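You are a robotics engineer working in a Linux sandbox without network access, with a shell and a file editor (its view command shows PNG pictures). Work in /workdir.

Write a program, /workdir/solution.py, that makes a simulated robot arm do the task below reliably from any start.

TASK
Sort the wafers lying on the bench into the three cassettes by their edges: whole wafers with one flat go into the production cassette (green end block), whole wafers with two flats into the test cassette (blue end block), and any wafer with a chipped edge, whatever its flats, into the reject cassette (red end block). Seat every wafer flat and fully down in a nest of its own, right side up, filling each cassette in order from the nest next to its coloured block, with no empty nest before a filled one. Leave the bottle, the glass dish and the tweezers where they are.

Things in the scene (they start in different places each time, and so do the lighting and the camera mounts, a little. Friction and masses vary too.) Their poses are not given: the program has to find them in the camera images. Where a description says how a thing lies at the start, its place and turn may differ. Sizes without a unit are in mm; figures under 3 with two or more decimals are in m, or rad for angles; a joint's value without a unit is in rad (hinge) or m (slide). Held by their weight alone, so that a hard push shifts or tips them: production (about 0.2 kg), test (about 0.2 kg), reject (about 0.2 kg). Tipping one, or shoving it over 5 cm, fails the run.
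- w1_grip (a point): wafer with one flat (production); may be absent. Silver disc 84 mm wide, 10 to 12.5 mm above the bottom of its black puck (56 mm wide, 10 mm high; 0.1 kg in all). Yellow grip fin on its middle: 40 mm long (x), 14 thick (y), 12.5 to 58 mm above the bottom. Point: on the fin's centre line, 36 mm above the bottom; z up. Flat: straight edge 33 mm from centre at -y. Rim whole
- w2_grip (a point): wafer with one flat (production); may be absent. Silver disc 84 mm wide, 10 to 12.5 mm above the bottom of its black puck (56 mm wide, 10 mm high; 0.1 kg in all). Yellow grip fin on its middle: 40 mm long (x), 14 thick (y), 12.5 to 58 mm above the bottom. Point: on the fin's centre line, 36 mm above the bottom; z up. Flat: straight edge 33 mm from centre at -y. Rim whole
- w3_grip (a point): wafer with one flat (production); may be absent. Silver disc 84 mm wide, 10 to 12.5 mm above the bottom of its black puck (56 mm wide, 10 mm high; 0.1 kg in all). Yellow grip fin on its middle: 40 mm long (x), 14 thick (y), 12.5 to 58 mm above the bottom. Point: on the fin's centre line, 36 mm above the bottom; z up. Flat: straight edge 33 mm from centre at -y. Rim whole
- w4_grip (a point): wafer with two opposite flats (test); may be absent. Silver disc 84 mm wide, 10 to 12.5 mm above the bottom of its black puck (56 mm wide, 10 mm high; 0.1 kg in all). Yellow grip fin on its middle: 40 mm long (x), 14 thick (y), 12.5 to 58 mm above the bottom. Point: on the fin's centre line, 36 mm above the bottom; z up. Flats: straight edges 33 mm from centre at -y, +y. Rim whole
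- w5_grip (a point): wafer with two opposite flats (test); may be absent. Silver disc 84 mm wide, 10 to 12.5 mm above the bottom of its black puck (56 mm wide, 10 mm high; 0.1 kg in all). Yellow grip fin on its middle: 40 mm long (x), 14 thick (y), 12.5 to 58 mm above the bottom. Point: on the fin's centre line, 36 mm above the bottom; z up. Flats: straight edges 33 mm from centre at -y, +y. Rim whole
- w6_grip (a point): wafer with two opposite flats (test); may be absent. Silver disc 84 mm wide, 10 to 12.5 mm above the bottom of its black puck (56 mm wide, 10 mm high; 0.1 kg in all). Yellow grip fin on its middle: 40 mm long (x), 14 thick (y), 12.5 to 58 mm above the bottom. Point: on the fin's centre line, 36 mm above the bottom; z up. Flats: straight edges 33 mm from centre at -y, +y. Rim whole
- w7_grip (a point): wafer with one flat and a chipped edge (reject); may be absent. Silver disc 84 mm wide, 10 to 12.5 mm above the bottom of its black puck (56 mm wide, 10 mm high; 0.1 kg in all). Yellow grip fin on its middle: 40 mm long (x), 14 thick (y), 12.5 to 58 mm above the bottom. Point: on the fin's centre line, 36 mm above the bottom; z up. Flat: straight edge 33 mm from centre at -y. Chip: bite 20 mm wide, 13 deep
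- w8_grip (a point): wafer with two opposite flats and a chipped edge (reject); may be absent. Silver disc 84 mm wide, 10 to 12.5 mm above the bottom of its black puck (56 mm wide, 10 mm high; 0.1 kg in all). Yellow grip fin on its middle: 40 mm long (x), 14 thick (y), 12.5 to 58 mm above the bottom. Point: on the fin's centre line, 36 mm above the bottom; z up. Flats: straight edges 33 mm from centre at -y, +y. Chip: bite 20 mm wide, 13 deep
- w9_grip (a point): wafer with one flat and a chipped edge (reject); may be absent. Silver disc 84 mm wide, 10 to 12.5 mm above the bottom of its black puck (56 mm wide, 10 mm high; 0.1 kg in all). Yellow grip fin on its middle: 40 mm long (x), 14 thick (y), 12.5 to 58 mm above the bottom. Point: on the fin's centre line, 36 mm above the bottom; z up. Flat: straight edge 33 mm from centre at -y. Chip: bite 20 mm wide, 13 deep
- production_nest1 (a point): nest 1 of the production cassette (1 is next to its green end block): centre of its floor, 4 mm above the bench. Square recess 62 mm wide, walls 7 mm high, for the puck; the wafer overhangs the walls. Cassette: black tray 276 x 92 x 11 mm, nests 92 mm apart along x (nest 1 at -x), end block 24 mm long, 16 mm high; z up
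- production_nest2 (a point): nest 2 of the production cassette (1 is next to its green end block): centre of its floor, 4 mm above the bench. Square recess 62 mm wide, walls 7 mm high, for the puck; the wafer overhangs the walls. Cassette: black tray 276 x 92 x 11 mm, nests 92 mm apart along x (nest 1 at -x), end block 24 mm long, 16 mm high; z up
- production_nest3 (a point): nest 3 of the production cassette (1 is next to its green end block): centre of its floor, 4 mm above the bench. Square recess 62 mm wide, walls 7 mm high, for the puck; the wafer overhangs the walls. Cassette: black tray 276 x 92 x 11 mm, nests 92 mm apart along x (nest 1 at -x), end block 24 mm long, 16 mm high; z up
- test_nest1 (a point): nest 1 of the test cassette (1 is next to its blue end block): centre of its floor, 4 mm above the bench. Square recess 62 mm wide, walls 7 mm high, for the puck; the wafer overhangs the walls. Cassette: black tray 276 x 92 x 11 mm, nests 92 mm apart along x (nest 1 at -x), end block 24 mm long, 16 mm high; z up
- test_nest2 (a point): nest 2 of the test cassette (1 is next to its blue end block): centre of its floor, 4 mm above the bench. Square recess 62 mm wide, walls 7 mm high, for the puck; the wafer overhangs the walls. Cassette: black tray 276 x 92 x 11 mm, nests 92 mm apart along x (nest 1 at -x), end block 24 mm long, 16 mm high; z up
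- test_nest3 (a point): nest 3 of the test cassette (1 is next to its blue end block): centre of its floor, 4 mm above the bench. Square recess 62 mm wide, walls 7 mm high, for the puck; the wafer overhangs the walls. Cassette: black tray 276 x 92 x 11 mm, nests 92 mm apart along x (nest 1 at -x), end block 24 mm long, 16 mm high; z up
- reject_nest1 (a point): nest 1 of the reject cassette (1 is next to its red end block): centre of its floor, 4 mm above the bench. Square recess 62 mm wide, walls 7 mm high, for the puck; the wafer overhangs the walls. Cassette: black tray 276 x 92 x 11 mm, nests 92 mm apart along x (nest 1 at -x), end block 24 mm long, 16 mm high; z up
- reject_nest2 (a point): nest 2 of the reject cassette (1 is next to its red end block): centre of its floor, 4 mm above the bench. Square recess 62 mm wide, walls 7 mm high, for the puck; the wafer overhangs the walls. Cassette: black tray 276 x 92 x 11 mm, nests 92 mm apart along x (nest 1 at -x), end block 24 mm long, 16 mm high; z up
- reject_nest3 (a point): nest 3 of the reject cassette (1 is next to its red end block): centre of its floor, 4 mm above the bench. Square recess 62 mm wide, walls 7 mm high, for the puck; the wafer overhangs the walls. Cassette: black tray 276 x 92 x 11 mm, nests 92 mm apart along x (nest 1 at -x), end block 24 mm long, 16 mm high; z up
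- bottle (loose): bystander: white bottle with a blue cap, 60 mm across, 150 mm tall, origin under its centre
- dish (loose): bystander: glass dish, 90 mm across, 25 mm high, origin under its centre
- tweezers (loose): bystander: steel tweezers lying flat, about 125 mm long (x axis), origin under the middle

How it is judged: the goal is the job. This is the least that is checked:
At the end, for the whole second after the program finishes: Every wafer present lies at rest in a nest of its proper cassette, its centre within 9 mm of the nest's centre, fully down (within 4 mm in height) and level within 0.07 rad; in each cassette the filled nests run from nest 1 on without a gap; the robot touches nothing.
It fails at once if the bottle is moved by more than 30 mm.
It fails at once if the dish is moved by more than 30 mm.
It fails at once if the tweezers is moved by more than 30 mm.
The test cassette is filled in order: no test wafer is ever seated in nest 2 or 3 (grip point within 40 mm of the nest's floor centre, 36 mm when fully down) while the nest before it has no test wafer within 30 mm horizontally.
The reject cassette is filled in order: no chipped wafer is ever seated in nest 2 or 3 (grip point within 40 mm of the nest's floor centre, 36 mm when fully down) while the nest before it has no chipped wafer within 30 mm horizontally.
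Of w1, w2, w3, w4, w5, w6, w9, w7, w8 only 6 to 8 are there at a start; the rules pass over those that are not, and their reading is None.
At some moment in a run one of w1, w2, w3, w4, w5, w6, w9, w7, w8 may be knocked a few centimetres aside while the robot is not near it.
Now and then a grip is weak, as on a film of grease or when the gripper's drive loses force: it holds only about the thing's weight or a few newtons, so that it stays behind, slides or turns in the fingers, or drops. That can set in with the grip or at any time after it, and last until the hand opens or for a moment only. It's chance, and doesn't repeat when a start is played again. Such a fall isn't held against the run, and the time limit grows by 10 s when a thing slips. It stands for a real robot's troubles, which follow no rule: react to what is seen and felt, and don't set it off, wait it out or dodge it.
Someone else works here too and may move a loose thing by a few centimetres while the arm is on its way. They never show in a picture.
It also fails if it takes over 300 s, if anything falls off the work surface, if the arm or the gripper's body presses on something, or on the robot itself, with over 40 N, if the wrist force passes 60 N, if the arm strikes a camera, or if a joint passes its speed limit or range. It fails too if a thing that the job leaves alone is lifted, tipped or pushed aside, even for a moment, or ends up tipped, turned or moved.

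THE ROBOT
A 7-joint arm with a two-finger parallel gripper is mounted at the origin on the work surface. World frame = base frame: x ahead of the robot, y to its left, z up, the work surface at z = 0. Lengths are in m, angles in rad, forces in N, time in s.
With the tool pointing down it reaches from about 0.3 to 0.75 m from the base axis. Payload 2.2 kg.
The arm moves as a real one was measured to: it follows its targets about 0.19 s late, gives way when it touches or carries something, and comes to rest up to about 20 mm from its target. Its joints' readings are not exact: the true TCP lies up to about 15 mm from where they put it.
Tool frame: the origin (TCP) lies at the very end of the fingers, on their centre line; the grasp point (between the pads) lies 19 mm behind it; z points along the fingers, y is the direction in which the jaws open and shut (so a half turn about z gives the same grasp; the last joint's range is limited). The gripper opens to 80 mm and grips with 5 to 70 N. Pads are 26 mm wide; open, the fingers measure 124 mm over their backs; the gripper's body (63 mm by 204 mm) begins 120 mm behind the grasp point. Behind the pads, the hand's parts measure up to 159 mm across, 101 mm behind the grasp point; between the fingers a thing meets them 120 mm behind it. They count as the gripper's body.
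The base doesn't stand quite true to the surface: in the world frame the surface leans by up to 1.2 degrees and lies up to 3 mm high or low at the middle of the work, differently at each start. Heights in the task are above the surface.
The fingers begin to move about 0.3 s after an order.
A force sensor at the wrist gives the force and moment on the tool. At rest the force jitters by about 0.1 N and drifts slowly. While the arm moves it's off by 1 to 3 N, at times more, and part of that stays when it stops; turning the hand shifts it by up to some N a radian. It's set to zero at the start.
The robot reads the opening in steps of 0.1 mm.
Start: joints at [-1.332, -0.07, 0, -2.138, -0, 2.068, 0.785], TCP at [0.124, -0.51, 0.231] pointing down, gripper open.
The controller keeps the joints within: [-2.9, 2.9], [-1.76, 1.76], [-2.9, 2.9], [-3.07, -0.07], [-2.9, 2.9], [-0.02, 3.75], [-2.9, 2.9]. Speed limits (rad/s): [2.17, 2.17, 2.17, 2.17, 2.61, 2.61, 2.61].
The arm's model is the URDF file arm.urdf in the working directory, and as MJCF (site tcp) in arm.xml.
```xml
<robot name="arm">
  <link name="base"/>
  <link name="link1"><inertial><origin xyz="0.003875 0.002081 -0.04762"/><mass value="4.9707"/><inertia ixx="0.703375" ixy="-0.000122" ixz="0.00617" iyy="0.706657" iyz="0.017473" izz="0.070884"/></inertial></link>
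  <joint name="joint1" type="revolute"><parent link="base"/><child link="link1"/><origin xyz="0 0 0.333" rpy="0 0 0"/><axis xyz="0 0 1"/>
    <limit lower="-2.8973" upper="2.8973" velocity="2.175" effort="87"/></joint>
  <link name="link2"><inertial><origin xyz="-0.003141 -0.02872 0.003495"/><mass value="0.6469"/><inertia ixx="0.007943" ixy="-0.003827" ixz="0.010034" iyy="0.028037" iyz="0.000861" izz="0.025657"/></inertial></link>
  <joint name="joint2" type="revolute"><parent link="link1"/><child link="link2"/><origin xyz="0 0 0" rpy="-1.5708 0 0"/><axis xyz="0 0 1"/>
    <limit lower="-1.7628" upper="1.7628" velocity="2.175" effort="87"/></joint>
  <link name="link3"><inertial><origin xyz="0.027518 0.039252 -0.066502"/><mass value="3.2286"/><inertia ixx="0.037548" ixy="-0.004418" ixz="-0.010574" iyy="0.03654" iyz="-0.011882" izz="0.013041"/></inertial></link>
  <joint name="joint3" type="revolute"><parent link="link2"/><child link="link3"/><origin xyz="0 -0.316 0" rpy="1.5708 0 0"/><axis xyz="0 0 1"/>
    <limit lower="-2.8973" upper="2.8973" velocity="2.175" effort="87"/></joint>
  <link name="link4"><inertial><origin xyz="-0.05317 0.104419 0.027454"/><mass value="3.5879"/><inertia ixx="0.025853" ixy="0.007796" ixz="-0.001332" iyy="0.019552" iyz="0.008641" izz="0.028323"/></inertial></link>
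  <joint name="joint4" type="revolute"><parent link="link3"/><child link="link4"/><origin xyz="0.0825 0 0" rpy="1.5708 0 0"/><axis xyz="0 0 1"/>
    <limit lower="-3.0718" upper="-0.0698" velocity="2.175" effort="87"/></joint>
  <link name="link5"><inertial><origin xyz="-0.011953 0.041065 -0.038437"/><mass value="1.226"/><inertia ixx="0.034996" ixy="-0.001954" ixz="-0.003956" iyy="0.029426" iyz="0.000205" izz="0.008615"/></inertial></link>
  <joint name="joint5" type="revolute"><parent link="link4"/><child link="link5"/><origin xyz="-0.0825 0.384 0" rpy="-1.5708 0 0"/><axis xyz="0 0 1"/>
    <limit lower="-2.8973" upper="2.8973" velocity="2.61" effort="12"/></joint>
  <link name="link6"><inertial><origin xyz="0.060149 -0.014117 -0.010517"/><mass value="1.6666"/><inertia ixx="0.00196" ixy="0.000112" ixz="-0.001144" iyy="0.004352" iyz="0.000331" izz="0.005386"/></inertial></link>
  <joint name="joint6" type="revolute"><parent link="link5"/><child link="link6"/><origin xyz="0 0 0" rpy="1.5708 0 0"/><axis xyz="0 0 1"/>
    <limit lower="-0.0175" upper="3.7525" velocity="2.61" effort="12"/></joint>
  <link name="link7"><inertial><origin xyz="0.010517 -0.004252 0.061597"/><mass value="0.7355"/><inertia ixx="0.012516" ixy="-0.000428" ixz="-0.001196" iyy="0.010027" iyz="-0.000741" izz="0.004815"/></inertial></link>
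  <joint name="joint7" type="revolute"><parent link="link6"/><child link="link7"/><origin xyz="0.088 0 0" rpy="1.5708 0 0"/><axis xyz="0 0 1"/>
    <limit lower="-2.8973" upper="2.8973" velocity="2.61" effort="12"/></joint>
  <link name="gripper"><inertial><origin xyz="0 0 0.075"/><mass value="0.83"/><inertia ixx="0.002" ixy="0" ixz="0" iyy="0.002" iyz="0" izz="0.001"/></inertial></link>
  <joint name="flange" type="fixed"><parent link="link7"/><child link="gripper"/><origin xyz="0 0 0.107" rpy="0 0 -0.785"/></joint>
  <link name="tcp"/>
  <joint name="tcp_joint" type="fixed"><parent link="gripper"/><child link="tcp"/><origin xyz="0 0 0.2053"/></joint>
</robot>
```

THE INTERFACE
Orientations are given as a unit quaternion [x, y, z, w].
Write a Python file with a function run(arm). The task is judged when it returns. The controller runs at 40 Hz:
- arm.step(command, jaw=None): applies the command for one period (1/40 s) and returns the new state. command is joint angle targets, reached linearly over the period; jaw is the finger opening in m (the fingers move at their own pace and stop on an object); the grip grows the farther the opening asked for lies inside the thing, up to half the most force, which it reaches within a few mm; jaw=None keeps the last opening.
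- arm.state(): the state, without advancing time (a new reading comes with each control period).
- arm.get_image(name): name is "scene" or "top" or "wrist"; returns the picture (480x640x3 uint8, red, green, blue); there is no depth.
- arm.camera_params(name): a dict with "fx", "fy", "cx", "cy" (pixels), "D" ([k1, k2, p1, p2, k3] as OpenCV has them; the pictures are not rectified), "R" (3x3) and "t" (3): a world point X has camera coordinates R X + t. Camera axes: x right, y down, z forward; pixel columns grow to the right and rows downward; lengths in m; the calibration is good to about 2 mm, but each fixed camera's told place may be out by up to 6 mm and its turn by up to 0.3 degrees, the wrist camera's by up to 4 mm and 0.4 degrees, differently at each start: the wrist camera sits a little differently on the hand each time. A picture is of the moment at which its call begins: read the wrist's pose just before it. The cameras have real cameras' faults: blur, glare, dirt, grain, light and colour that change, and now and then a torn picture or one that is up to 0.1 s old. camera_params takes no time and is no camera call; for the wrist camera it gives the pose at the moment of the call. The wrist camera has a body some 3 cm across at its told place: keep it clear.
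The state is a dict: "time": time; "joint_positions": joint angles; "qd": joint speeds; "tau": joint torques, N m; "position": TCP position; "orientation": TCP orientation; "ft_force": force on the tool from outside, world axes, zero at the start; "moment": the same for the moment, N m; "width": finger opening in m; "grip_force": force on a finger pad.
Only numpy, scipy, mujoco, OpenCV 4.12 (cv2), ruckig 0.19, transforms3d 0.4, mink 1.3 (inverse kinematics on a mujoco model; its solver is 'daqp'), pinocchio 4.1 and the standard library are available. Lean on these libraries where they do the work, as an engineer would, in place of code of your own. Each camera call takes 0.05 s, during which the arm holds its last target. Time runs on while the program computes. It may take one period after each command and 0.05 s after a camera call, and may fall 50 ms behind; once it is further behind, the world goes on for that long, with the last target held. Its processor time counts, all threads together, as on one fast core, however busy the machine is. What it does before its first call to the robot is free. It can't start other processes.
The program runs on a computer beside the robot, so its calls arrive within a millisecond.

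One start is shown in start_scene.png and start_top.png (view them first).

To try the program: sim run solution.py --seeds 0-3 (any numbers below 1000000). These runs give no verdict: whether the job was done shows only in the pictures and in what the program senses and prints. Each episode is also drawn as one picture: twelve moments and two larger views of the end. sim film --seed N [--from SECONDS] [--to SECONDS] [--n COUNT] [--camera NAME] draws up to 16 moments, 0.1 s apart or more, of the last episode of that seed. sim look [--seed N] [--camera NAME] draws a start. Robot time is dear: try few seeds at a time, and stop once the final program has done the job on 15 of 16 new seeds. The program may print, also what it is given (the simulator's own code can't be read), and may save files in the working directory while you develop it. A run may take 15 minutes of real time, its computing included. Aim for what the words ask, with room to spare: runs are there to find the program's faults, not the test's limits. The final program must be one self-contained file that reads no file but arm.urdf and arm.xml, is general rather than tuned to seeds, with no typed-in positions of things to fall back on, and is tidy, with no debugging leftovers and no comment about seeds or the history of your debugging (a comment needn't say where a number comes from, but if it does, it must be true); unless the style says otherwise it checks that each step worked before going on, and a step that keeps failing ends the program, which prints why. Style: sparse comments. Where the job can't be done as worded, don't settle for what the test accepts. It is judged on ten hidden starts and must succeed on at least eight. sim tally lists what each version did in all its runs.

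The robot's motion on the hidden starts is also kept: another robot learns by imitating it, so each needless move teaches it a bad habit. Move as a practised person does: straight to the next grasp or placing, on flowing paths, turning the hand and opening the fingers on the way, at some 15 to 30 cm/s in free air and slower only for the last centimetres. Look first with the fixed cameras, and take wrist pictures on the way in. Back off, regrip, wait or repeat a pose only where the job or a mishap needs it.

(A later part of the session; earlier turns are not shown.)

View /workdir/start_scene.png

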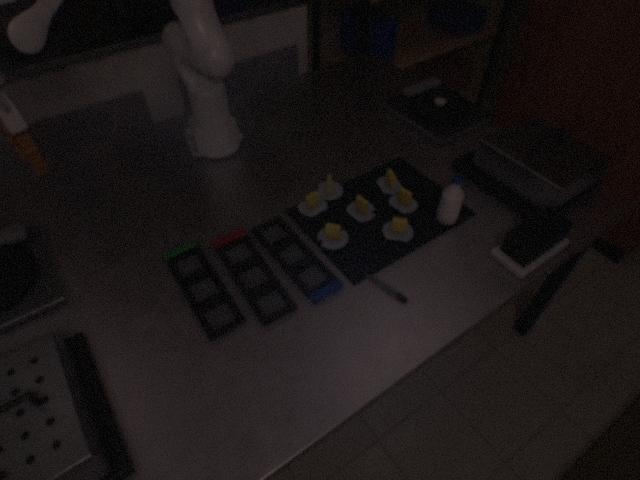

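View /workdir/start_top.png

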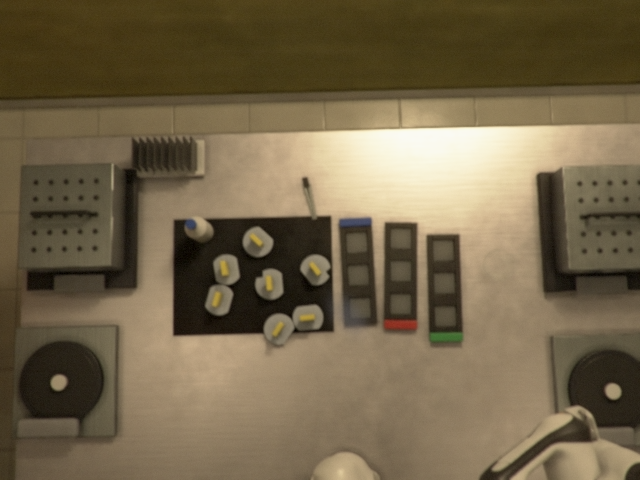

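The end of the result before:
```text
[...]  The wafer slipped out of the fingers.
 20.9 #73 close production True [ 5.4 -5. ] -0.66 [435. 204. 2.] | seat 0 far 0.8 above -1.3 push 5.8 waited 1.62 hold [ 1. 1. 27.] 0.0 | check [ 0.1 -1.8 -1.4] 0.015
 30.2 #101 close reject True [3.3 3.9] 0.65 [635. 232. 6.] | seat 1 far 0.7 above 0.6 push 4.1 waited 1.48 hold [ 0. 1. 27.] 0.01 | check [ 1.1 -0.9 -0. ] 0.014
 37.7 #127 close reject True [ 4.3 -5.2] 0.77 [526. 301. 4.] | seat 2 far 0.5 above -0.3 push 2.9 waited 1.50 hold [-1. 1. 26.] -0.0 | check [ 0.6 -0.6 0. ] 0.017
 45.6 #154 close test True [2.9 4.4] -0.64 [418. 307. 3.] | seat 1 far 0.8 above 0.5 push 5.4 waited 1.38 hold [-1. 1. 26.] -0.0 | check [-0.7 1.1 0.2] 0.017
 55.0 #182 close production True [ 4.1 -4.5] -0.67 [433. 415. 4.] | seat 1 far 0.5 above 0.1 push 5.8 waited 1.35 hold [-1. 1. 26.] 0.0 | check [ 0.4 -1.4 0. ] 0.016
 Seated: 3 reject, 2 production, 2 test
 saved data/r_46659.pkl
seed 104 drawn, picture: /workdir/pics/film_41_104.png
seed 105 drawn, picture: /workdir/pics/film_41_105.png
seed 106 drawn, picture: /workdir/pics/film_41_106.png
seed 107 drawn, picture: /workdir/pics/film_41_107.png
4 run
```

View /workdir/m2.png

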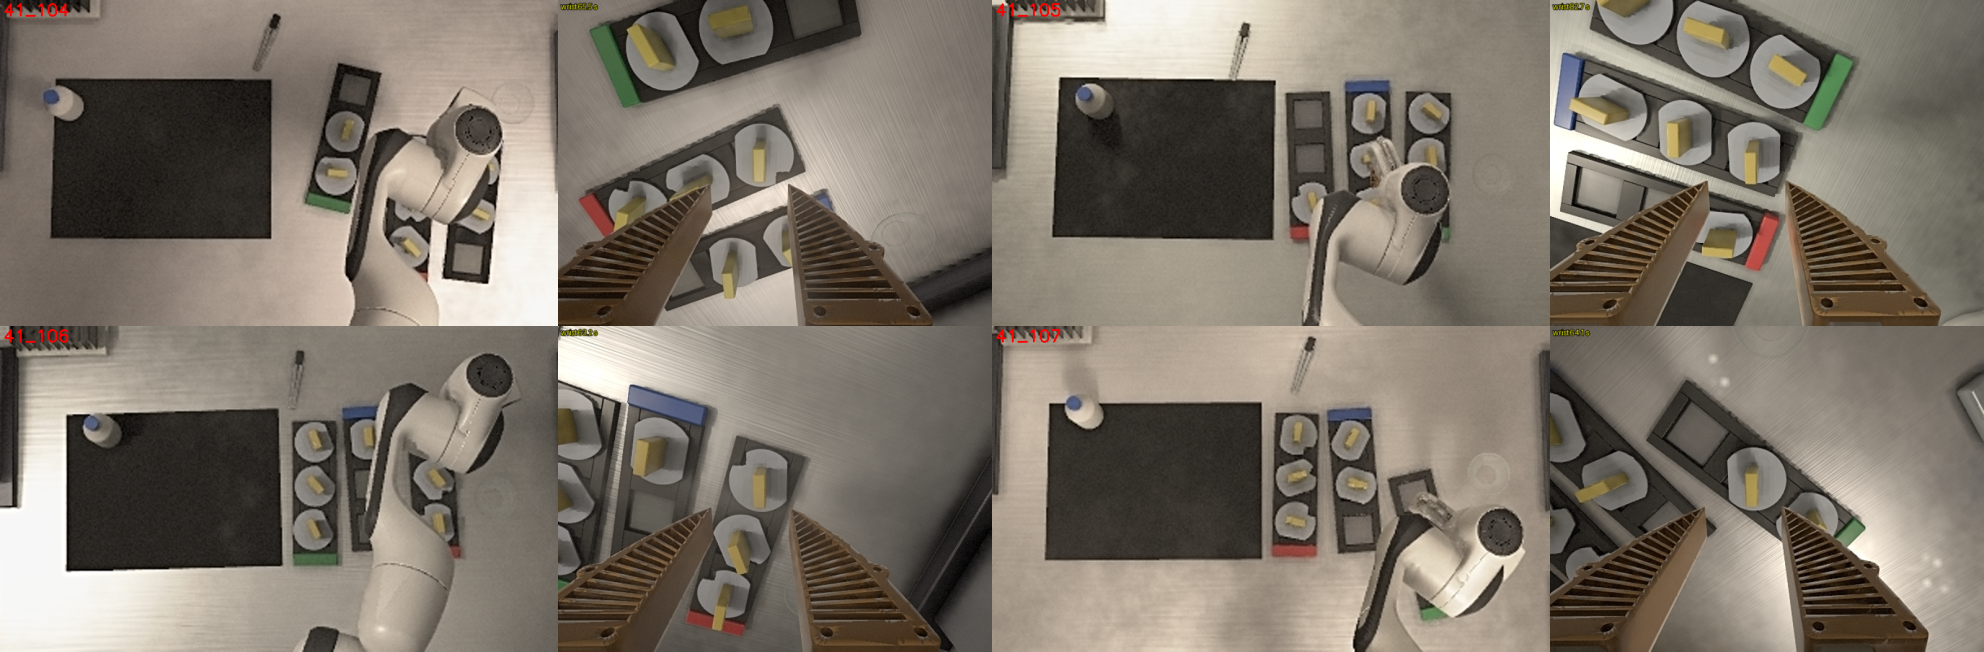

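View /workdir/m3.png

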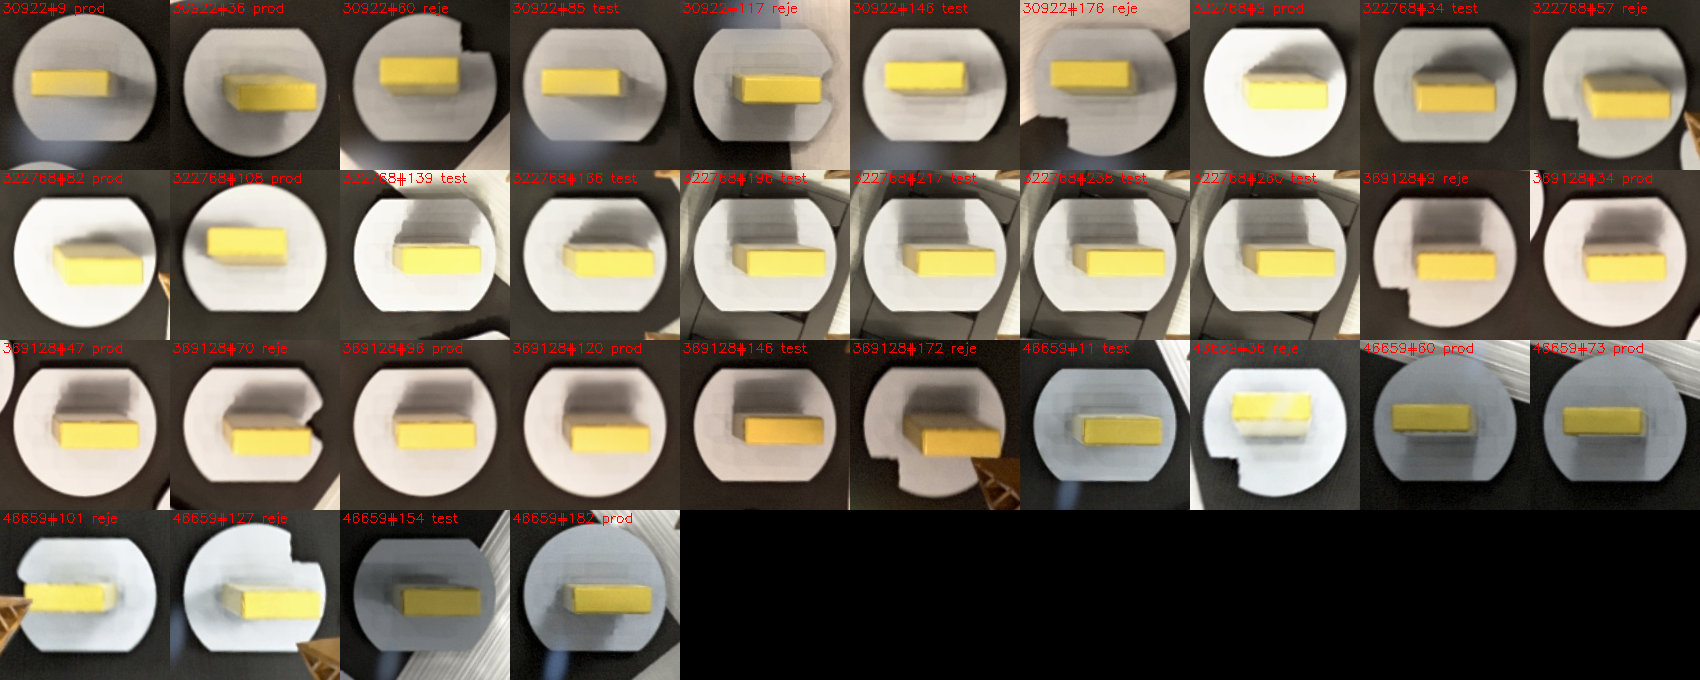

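```bash
cd /workdir && cat show.py; python3 show.py 322768 40:52; python3 show.py 322768 146:158; python3 show.py 322768 174:262 | cut -c1-170
```

```text
from lib import *
d=pickle.load(open(f'data/r_{sys.argv[1]}.pkl','rb'));L={n:(t,a) for t,n,a in d['extra'] if a[0] in 'WC'}
if len(sys.argv)>2 and ':' in sys.argv[2]:
  a,b=map(int,sys.argv[2].split(':'))
  for n in range(a,b):
    if n not in L: continue
    t,a=L[n];st=d['pics'][n][1]
    if a[0]=='W': print(n,'%.2f'%t,'W rel',np.round((st['position']-a[2][0])*1e3),ps(Pose(*a[2][:2])),'met %.2f'%a[2][2],np.array(list(a[3].values())),'%.2f'%a[4],a[5])
    else: print(n,'%.2f'%t,'H %.2f'%a[1][2],a[2]*1e3,a[3][:2,2],'w %.1f g %.0f'%(st['width']*1e3,st['grip_force']),a[4] and ps(Pose(*a[4][:2]))+' met %.2f'%a[4][2],a[5] and round(a[5]*1e3,2),'far %.1f above %.1f'%(a[7]*1e3,a[8]*1e3))
else:
  T=[]
  for n in map(int,sys.argv[2:]):
    v=mkview(d['pics'][n]);it=[]
    if n in L:
        a=L[n][1]
        if a[0]=='W': it=[(Pose(*a[2][:2])(np.r_[RIM.points[::2],FIN.points]),(0,255,0))]
        else:
            it=[(Pose(*a[1][:2])(np.r_[RIM.points[::2],FIN.points]),(0,255,0))]
            if a[4]: p=Pose(*a[4][:2]);it.append((p(tray_edges(p,v.eye).points),(0,255,255)))
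    T.append(draw(v,it,str(n)))
  tile(T,3)
40 13.25 H 0.92 [-0.5   4.07 25.44] [-0.  0.] w 12.1 g 35 None None far 241.7 above 74.0
41 13.62 H 0.91 [-0.52  4.06 25.54] [-0.  0.] w 12.1 g 35 None None far 160.4 above 86.4
42 13.82 H 0.86 [-0.53  4.05 25.7 ] [-0.  0.] w 12.1 g 35 [ 568.46 -184.1    11.22] [-0.44 -0.01] -177.7 met 0.88 1.29 far 110.5 above 85.3
43 14.03 H 0.84 [-0.55  4.04 25.75] [-0.  0.] w 12.1 g 35 [ 568.23 -184.22   11.55] [-0.54  0.03] -177.7 met 0.74 0.95 far 64.8 above 84.5
44 14.22 H 0.90 [-0.55  4.03 25.78] [-0. -0.] w 12.1 g 35 [ 567.97 -184.6    11.59] [-0.54  0.03] -177.7 met 0.79 0.63 far 24.9 above 84.8
45 14.43 H 0.82 [-0.53  4.03 25.89] [-0. -0.] w 12.1 g 35 [ 567.79 -184.81   11.24] [-0.55  0.05] -177.8 met 0.81 0.38 far 4.2 above 72.5
46 14.62 H 0.92 [-0.53  4.04 25.97] [-0. -0.] w 12.1 g 35 [ 567.71 -184.78   10.29] [-0.55  0.08] -177.8 met 0.88 0.34 far 0.8 above 42.5
51 17.48 W rel [ -14. -187.  115.] [666.18 194.91   9.4 ] [0.17 0.07] -163.9 met 0.92 [0.   0.22] 0.46 True
146 46.50 H 0.84 [-0.74  3.76 25.43] [0. 0.] w 12.1 g 35 None None far 433.5 above 86.0
147 46.88 H 0.97 [-0.76  3.76 25.46] [0.01 0.  ] w 12.1 g 35 None None far 337.4 above 84.5
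148 47.25 H 0.97 [-0.81  3.76 25.56] [0.01 0.  ] w 12.1 g 35 None None far 241.0 above 85.5
149 47.62 H 0.95 [-0.94  3.77 25.59] [0.01 0.  ] w 12.1 g 35 [ 565.36 -180.74   11.61] [-0.54  0.13] -177.7 met 0.82 1.32 far 144.4 above 85.0
150 47.83 H 0.90 [-0.92  3.78 25.68] [0.01 0.  ] w 12.1 g 35 [ 565.05 -181.14   11.61] [-0.63  0.14] -177.7 met 0.68 1.02 far 88.2 above 84.8
151 48.02 H 0.92 [-1.06  3.77 25.71] [0.01 0.  ] w 12.1 g 35 [ 564.17 -181.37   10.13] [-0.37  0.28] -177.7 met 0.69 0.81 far 39.7 above 84.8
152 48.23 H 0.92 [-1.17  3.76 25.78] [0.01 0.  ] w 12.1 g 35 [ 563.74 -181.45    9.67] [-0.35  0.37] -177.8 met 0.72 0.44 far 8.3 above 83.1
153 48.42 H 0.94 [-1.19  3.76 25.89] [0.01 0.01] w 12.1 g 35 [ 563.64 -181.46    9.59] [-0.31  0.46] -177.8 met 0.69 0.31 far 1.3 above 59.8
154 48.62 H 0.95 [-1.18  3.76 25.99] [0.01 0.01] w 12.1 g 35 [ 563.62 -181.25    9.49] [-0.26  0.52] -177.8 met 0.58 0.33 far 1.0 above 31.1
174 56.08 H 0.79 [-0.33  3.88 25.86] [0. 0.] w 12.0 g 35 None None far 395.8 above 87.9
175 56.45 H 0.87 [-0.38  3.86 25.84] [0. 0.] w 12.0 g 35 None None far 302.8 above 88.8
176 56.83 H 0.71 [-0.39  3.85 25.83] [0. 0.] w 12.0 g 35 None None far 209.6 above 88.5
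177 57.08 H 0.76 [-0.5   3.83 25.77] [0.01 0.  ] w 12.0 g 35 [ 565.76 -181.13   11.17] [-0.29  0.67] -177.7 met 0.81 1.36 far 147.2 above 88.5
178 57.27 H 0.68 [-0.5   3.83 25.86] [0.01 0.  ] w 12.0 g 35 [ 565.23 -181.3    11.14] [-0.32  0.65] -177.8 met 0.67 1.01 far 97.7 above 87.6
179 57.48 H 0.82 [-0.67  3.82 25.88] [0.01 0.  ] w 12.0 g 35 [ 565.12 -184.37   14.87] [-0.76  0.63] -177.8 met 0.52 1.5 far 48.2 above 87.5
180 57.67 H 0.81 [-0.82  3.82 25.9 ] [0.01 0.  ] w 12.0 g 35 [ 564.85 -185.91   14.47] [-0.78  0.58] -177.8 met 0.60 1.06 far 15.1 above 83.1
181 57.88 H 0.84 [-0.9   3.83 26.03] [0.01 0.  ] w 12.0 g 35 [ 563.64 -186.87   14.46] [-0.83  0.56] -177.7 met 0.68 1.19 far 3.9 above 68.6
182 58.08 H 0.85 [-0.92  3.84 26.18] [0.01 0.  ] w 12.0 g 35 [ 564.02 -186.8    16.95] [-0.87  0.51] -177.6 met 0.79 1.09 far 3.7 above 39.7
189 60.25 W rel [  4.   3. 143.] [ 472.63 -193.12   17.31] [-0.62  7.51] 112.4 met 0.95 [0.82 0.72] -0.63 False
190 60.45 W rel [  1.   6. 150.] [ 472.67 -193.2    17.78] [-0.69  7.57] 112.3 met 0.93 [1.53 1.35] -0.61 False
191 60.65 W rel [ -5.  14. 131.] [ 472.95 -192.97   18.79] [-0.81  7.72] 112.3 met 0.94 [2.28 1.99] -0.72 False
192 60.85 W rel [ -8.  20. 110.] [ 473.36 -192.32   18.88] [-0.89  7.82] 112.3 met 0.93 [3.03 2.62] -0.78 False
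193 61.05 W rel [-10.  25. 108.] [ 473.47 -191.98   18.73] [-0.9   7.84] 112.3 met 0.96 [3.8  3.28] -0.63 True
194 61.25 W rel [-10.  26. 107.] [ 473.45 -191.91   18.8 ] [-0.89  7.88] 112.4 met 0.99 [4.61 3.95] -0.75 True
195 61.45 W rel [-6. 16. 93.] [ 473.33 -191.88   18.96] [-0.91  7.93] 112.4 met 0.96 [5.29 4.58] -0.75 True
196 61.65 W rel [-2.  5. 64.] [ 473.28 -191.81   18.48] [-0.89  7.84] 112.4 met 0.99 [6.11 5.31] -0.75 True
200 62.58 H 0.88 [-0.29  4.07 24.89] [-0.01  0.  ] w 12.1 g 35 [ 565.73 -185.18   17.31] [-0.92  0.5 ] -177.5 met 0.77 1.74 far 4.8 above -1.2
201 62.77 H 0.88 [-0.34  4.07 24.95] [-0.  0.] w 12.1 g 35 [ 565.87 -185.17   17.47] [-0.92  0.5 ] -177.5 met 0.80 1.37 far 5.3 above -0.7
202 62.98 H 0.87 [-0.33  4.07 24.96] [-0.01  0.  ] w 12.1 g 35 [ 565.92 -185.3    17.63] [-0.92  0.49] -177.5 met 0.80 1.17 far 5.3 above 7.0
203 63.17 H 0.83 [-0.34  4.07 25.  ] [-0.01  0.  ] w 12.1 g 35 [ 565.87 -186.19   17.88] [-0.92  0.49] -177.5 met 0.91 1.58 far 3.2 above 10.6
210 65.28 W rel [  4.   3. 143.] [ 474.53 -192.57   17.12] [-0.63  7.33] 112.2 met 0.88 [0.84 0.67] -0.62 False
211 65.47 W rel [ -0.   7. 147.] [ 474.57 -192.67   17.77] [-0.69  7.41] 112.3 met 0.94 [1.57 1.23] -0.73 False
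212 65.67 W rel [ -4.  15. 126.] [ 474.85 -192.42   18.66] [-0.77  7.48] 112.2 met 0.97 [2.34 1.8 ] -0.77 False
213 65.88 W rel [ -7.  20. 109.] [ 475.21 -191.8    18.6 ] [-0.8   7.53] 112.2 met 0.96 [3.13 2.42] -0.80 False
214 66.08 W rel [ -9.  25. 108.] [ 475.31 -191.5    18.53] [-0.78  7.5 ] 112.2 met 0.99 [3.92 3.05] -0.63 True
215 66.28 W rel [-10.  26. 108.] [ 475.3  -191.43   18.5 ] [-0.77  7.5 ] 112.2 met 0.97 [4.74 3.69] -0.74 True
216 66.47 W rel [-6. 17. 93.] [ 475.17 -191.39   18.78] [-0.79  7.54] 112.3 met 0.98 [5.43 4.29] -0.74 True
217 66.67 W rel [-2.  5. 64.] [ 475.11 -191.31   18.42] [-0.8   7.53] 112.2 met 0.99 [6.24 5.03] -0.74 True
221 67.60 H 0.96 [-0.27  4.04 24.78] [-0.01  0.  ] w 12.1 g 35 [ 566.26 -185.21   18.88] [-0.9   0.46] -177.5 met 0.85 1.48 far 2.8 above -2.7
222 67.80 H 0.94 [-0.29  4.03 24.78] [-0.01  0.  ] w 12.1 g 35 [ 566.32 -185.24   18.98] [-0.9   0.46] -177.5 met 0.84 1.13 far 4.1 above -2.4
223 68.00 H 0.91 [-0.29  4.04 24.83] [-0.01  0.  ] w 12.1 g 35 [ 566.28 -185.42   18.73] [-0.89  0.45] -177.5 met 0.81 1.02 far 4.0 above 6.1
224 68.20 H 0.82 [-0.29  4.04 24.91] [-0.01  0.  ] w 12.1 g 35 [ 566.16 -185.83   18.45] [-0.89  0.44] -177.5 met 0.87 1.0 far 2.2 above 10.8
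231 70.22 W rel [  4.   3. 143.] [ 474.48 -192.07   17.5 ] [-0.74  7.59] 112.2 met 0.94 [0.84 0.67] -0.63 False
232 70.42 W rel [ -0.   7. 146.] [ 474.56 -192.19   18.23] [-0.85  7.73] 112.2 met 0.93 [1.57 1.22] -0.60 False
233 70.62 W rel [ -5.  15. 126.] [ 474.83 -191.9    18.93] [-0.9   7.75] 112.2 met 0.97 [2.34 1.78] -0.72 False
234 70.83 W rel [ -7.  20. 108.] [ 475.18 -191.24   18.92] [-0.95  7.81] 112.2 met 0.93 [3.13 2.39] -0.63 False
235 71.03 W rel [ -9.  25. 107.] [ 475.28 -190.9    18.88] [-0.95  7.84] 112.2 met 0.98 [3.91 3.  ] -0.63 True
236 71.22 W rel [ -9.  26. 108.] [ 475.28 -190.83   18.84] [-0.95  7.86] 112.2 met 0.97 [4.72 3.64] -0.74 True
237 71.42 W rel [-6. 16. 93.] [ 475.15 -190.82   19.09] [-0.95  7.86] 112.2 met 0.94 [5.41 4.24] -0.74 True
238 71.62 W rel [-2.  5. 64.] [ 475.1  -190.78   18.8 ] [-0.94  7.8 ] 112.2 met 0.99 [6.23 4.96] -0.74 True
242 72.55 H 0.91 [-0.32  4.07 24.82] [-0.  0.] w 12.1 g 35 [ 566.08 -185.11   18.65] [-0.85  0.4 ] -177.5 met 0.83 1.58 far 6.6 above -2.6
243 72.75 H 0.94 [-0.37  4.06 24.86] [-0.  0.] w 12.1 g 35 [ 566.21 -185.12   18.82] [-0.85  0.4 ] -177.5 met 0.83 1.23 far 3.6 above -2.0
244 72.95 H 0.89 [-0.4   4.05 24.91] [-0.  0.] w 12.1 g 35 [ 566.19 -185.3    18.64] [-0.84  0.39] -177.5 met 0.81 1.06 far 3.7 above 6.2
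245 73.15 H 0.84 [-0.41  4.04 24.96] [-0.  0.] w 12.1 g 35 [ 560.83 -186.47   18.3 ] [-0.83  0.39] -177.5 met 0.89 4.86 far 2.1 above 10.8
246 73.35 H 0.84 [-0.44  4.03 25.02] [-0.  0.] w 12.1 g 35 [ 564.82 -186.46   18.01] [-0.84  0.38] -177.5 met 0.89 2.26 far 4.8 above 12.3
253 75.28 W rel [  4.   3. 141.] [ 472.55 -193.36   17.5 ] [-0.76  7.76] 112.1 met 0.94 [0.82 0.73] -0.63 False
254 75.47 W rel [  1.   7. 148.] [ 472.58 -193.48   18.09] [-0.78  7.87] 112.1 met 0.97 [1.52 1.35] -0.60 False
255 75.67 W rel [ -4.  16. 129.] [ 472.86 -193.24   19.  ] [-0.88  7.92] 112.1 met 0.93 [2.27 1.97] -0.62 False
256 75.88 W rel [ -8.  20. 110.] [ 473.27 -192.58   19.12] [-0.91  7.99] 112.1 met 0.97 [3.02 2.61] -0.75 False
257 76.08 W rel [-10.  25. 107.] [ 473.35 -192.21   18.88] [-0.92  8.01] 112.1 met 0.96 [3.79 3.27] -0.62 True
258 76.28 W rel [-10.  26. 107.] [ 473.34 -192.14   18.94] [-0.93  8.04] 112.2 met 0.99 [4.58 3.95] -0.74 True
259 76.47 W rel [-6. 16. 93.] [ 473.23 -192.13   19.15] [-0.94  8.06] 112.2 met 0.95 [5.26 4.59] -0.74 True
260 76.67 W rel [-2.  5. 64.] [ 473.17 -192.06   18.66] [-0.91  7.98] 112.1 met 0.99 [6.07 5.3 ] -0.74 True
```

```bash
cd /workdir && python3 show.py 322768 178 179 180 181 182 203; cp m.png m3.png; cat > t7.py <<'E'
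from lib import *
d=pickle.load(open('data/r_322768.pkl','rb'));T=[]
for n in (178,179,180,181,182,203): T.append(mkview(d['pics'][n]).image[...,::-1])
tile(T,3)
E
python3 t7.py; cat t6.py
```

View /workdir/m3.png

View /workdir/m.png

```text
from lib import *
from multiprocessing import Pool
def work(fn):
    d=pickle.load(open(fn,'rb'));fr=[];T=[];r=np.random.default_rng(0);txt=[];E=[]
    for t,n,a in d['extra']:
        if a[0]=='close':fr=[]
        if a[0]=='C' and a[4]: fr.append((n,a))
        if a[0]=='seat':
            V=[mkview(d['pics'][n]) for n,a in fr];runs=[]
            for k in range(7):
                a=fr[0][1];c=Cassette(0);c.spread=(.012,.007,.015,.012);c.pose=Pose(a[4][0]+(k>0)*r.uniform(-1,1,3)*[.03,.03,.011],rot_z(yaw_of(a[4][1])+(k>0)*r.normal(0,.008)));idx=a[6];c.wafers=[Wafer(c.pose)]*idx+[None]*(3-idx);h=[]
                for v,(n,a) in zip(V,fr):
                    c.observe(v,[Pose(*a[1][:2])]);h.append((c.dbg[0],c.dbg[1],c.doubt(idx) if c.last_view else 0))
                runs.append((c.pose(c.nest(idx))*1e3,h))
            P=np.array([p for p,h in runs]);e=P-np.median(P,0);k=np.abs(e[:,:2]).max(1).argmax();E+=list(np.abs(e[:,:2]).max(1))
            if np.abs(e[k,:2]).max()>1:
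                txt.append(f'{fn} {n} nest {idx} {np.abs(e[:,:2]).max(1)}')
                for (n,a),(p,m,s) in zip(fr,runs[k][1]): txt.append(f'    {n} {p(c.nest(idx))*1e3-np.median(P,0)} met {m:.2f} sd {s*1e3:.1f} far {a[7]*1e3:.0f}')
                for j in(0,len(V)//2,-1): p=runs[k][1][j][0];T.append(draw(V[j],[(p(tray_edges(p,V[j].eye).points),(0,255,255))],str(fr[j][0])))
    return T,txt,E
R=Pool(4).map(work,sorted(glob.glob('data/r_*.pkl')));print('\n'.join(sum([r[1] for r in R],[])));print(np.percentile(sum([r[2] for r in R],[]),[50,90,99]));T=sum([r[0] for r in R],[])
if T: tile(T[:12],3)
```

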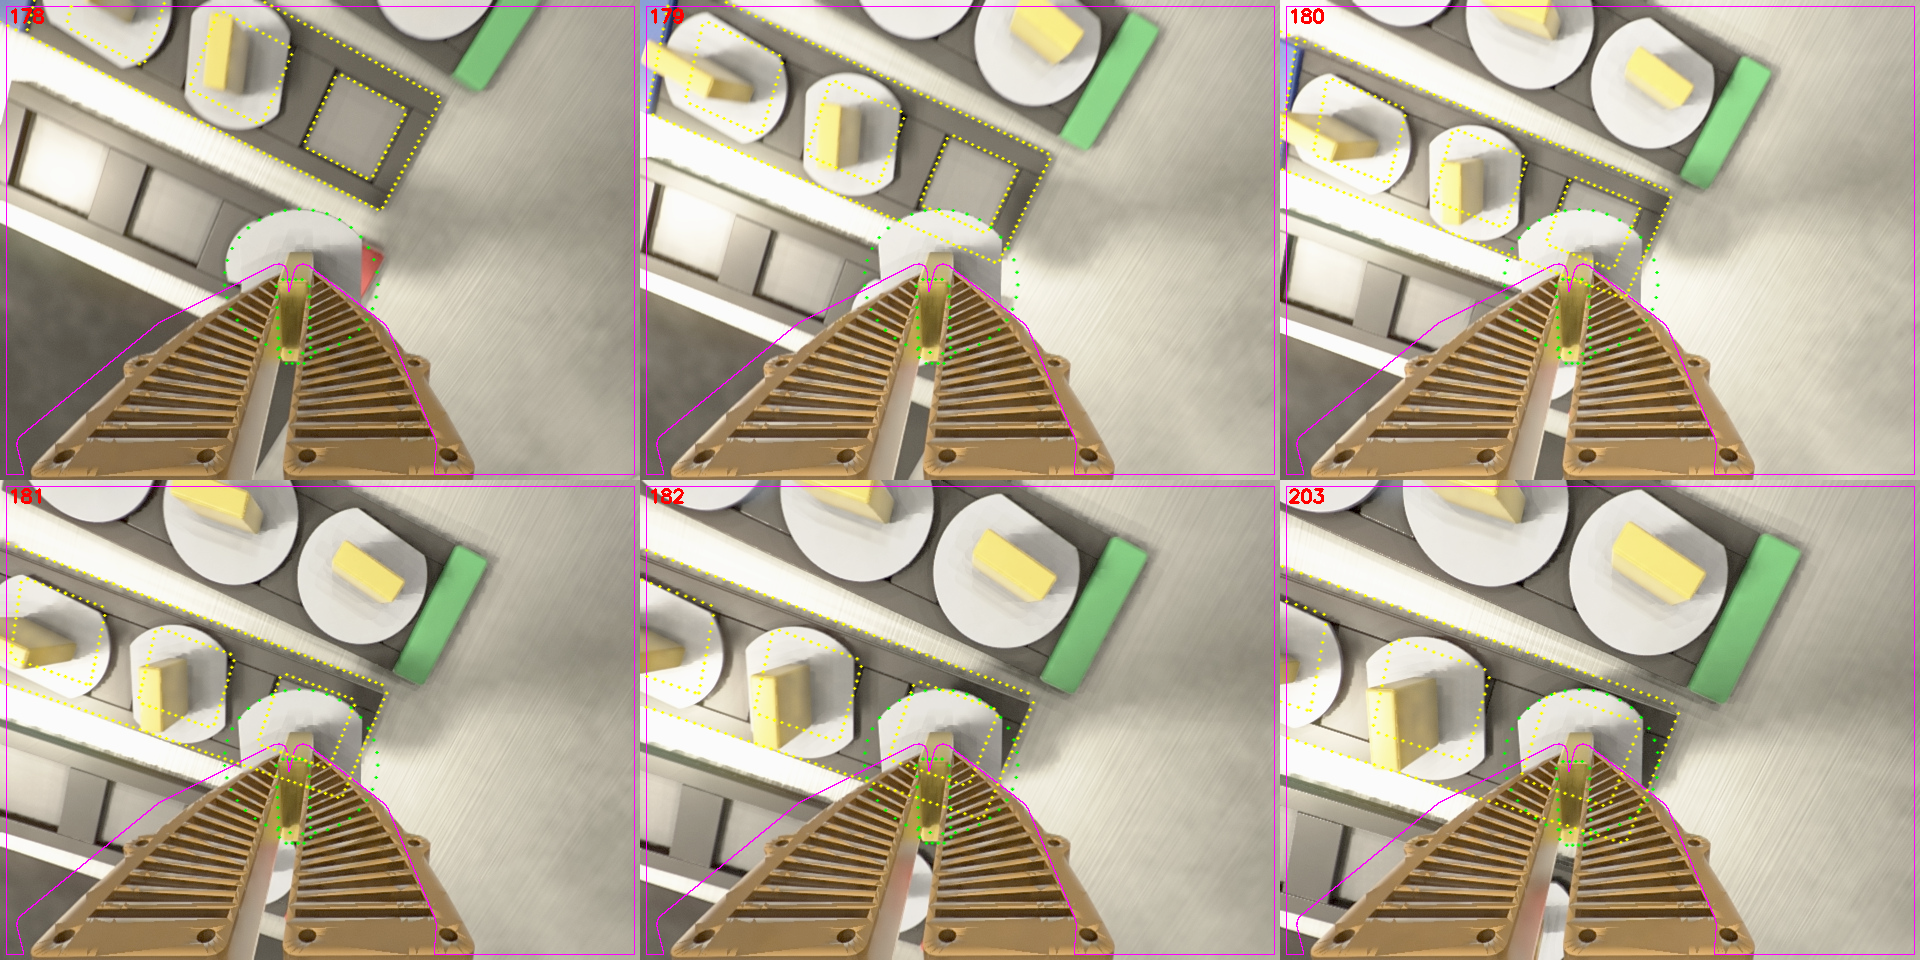

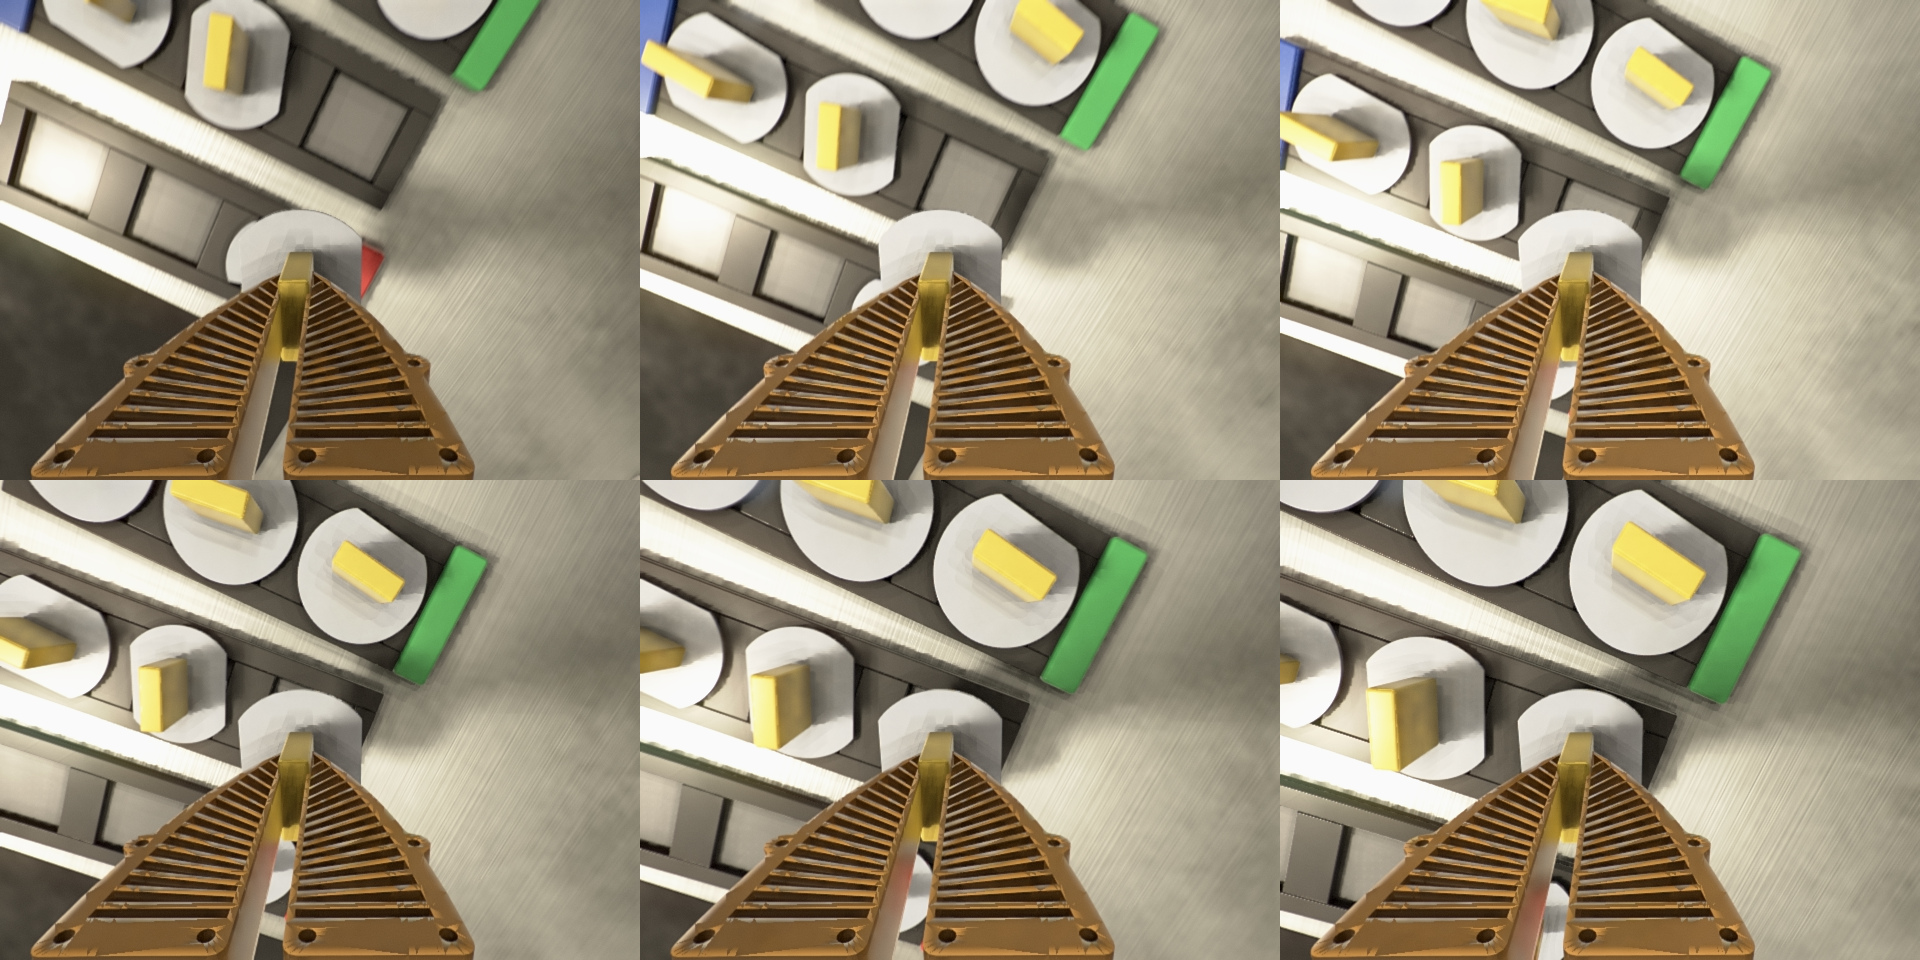

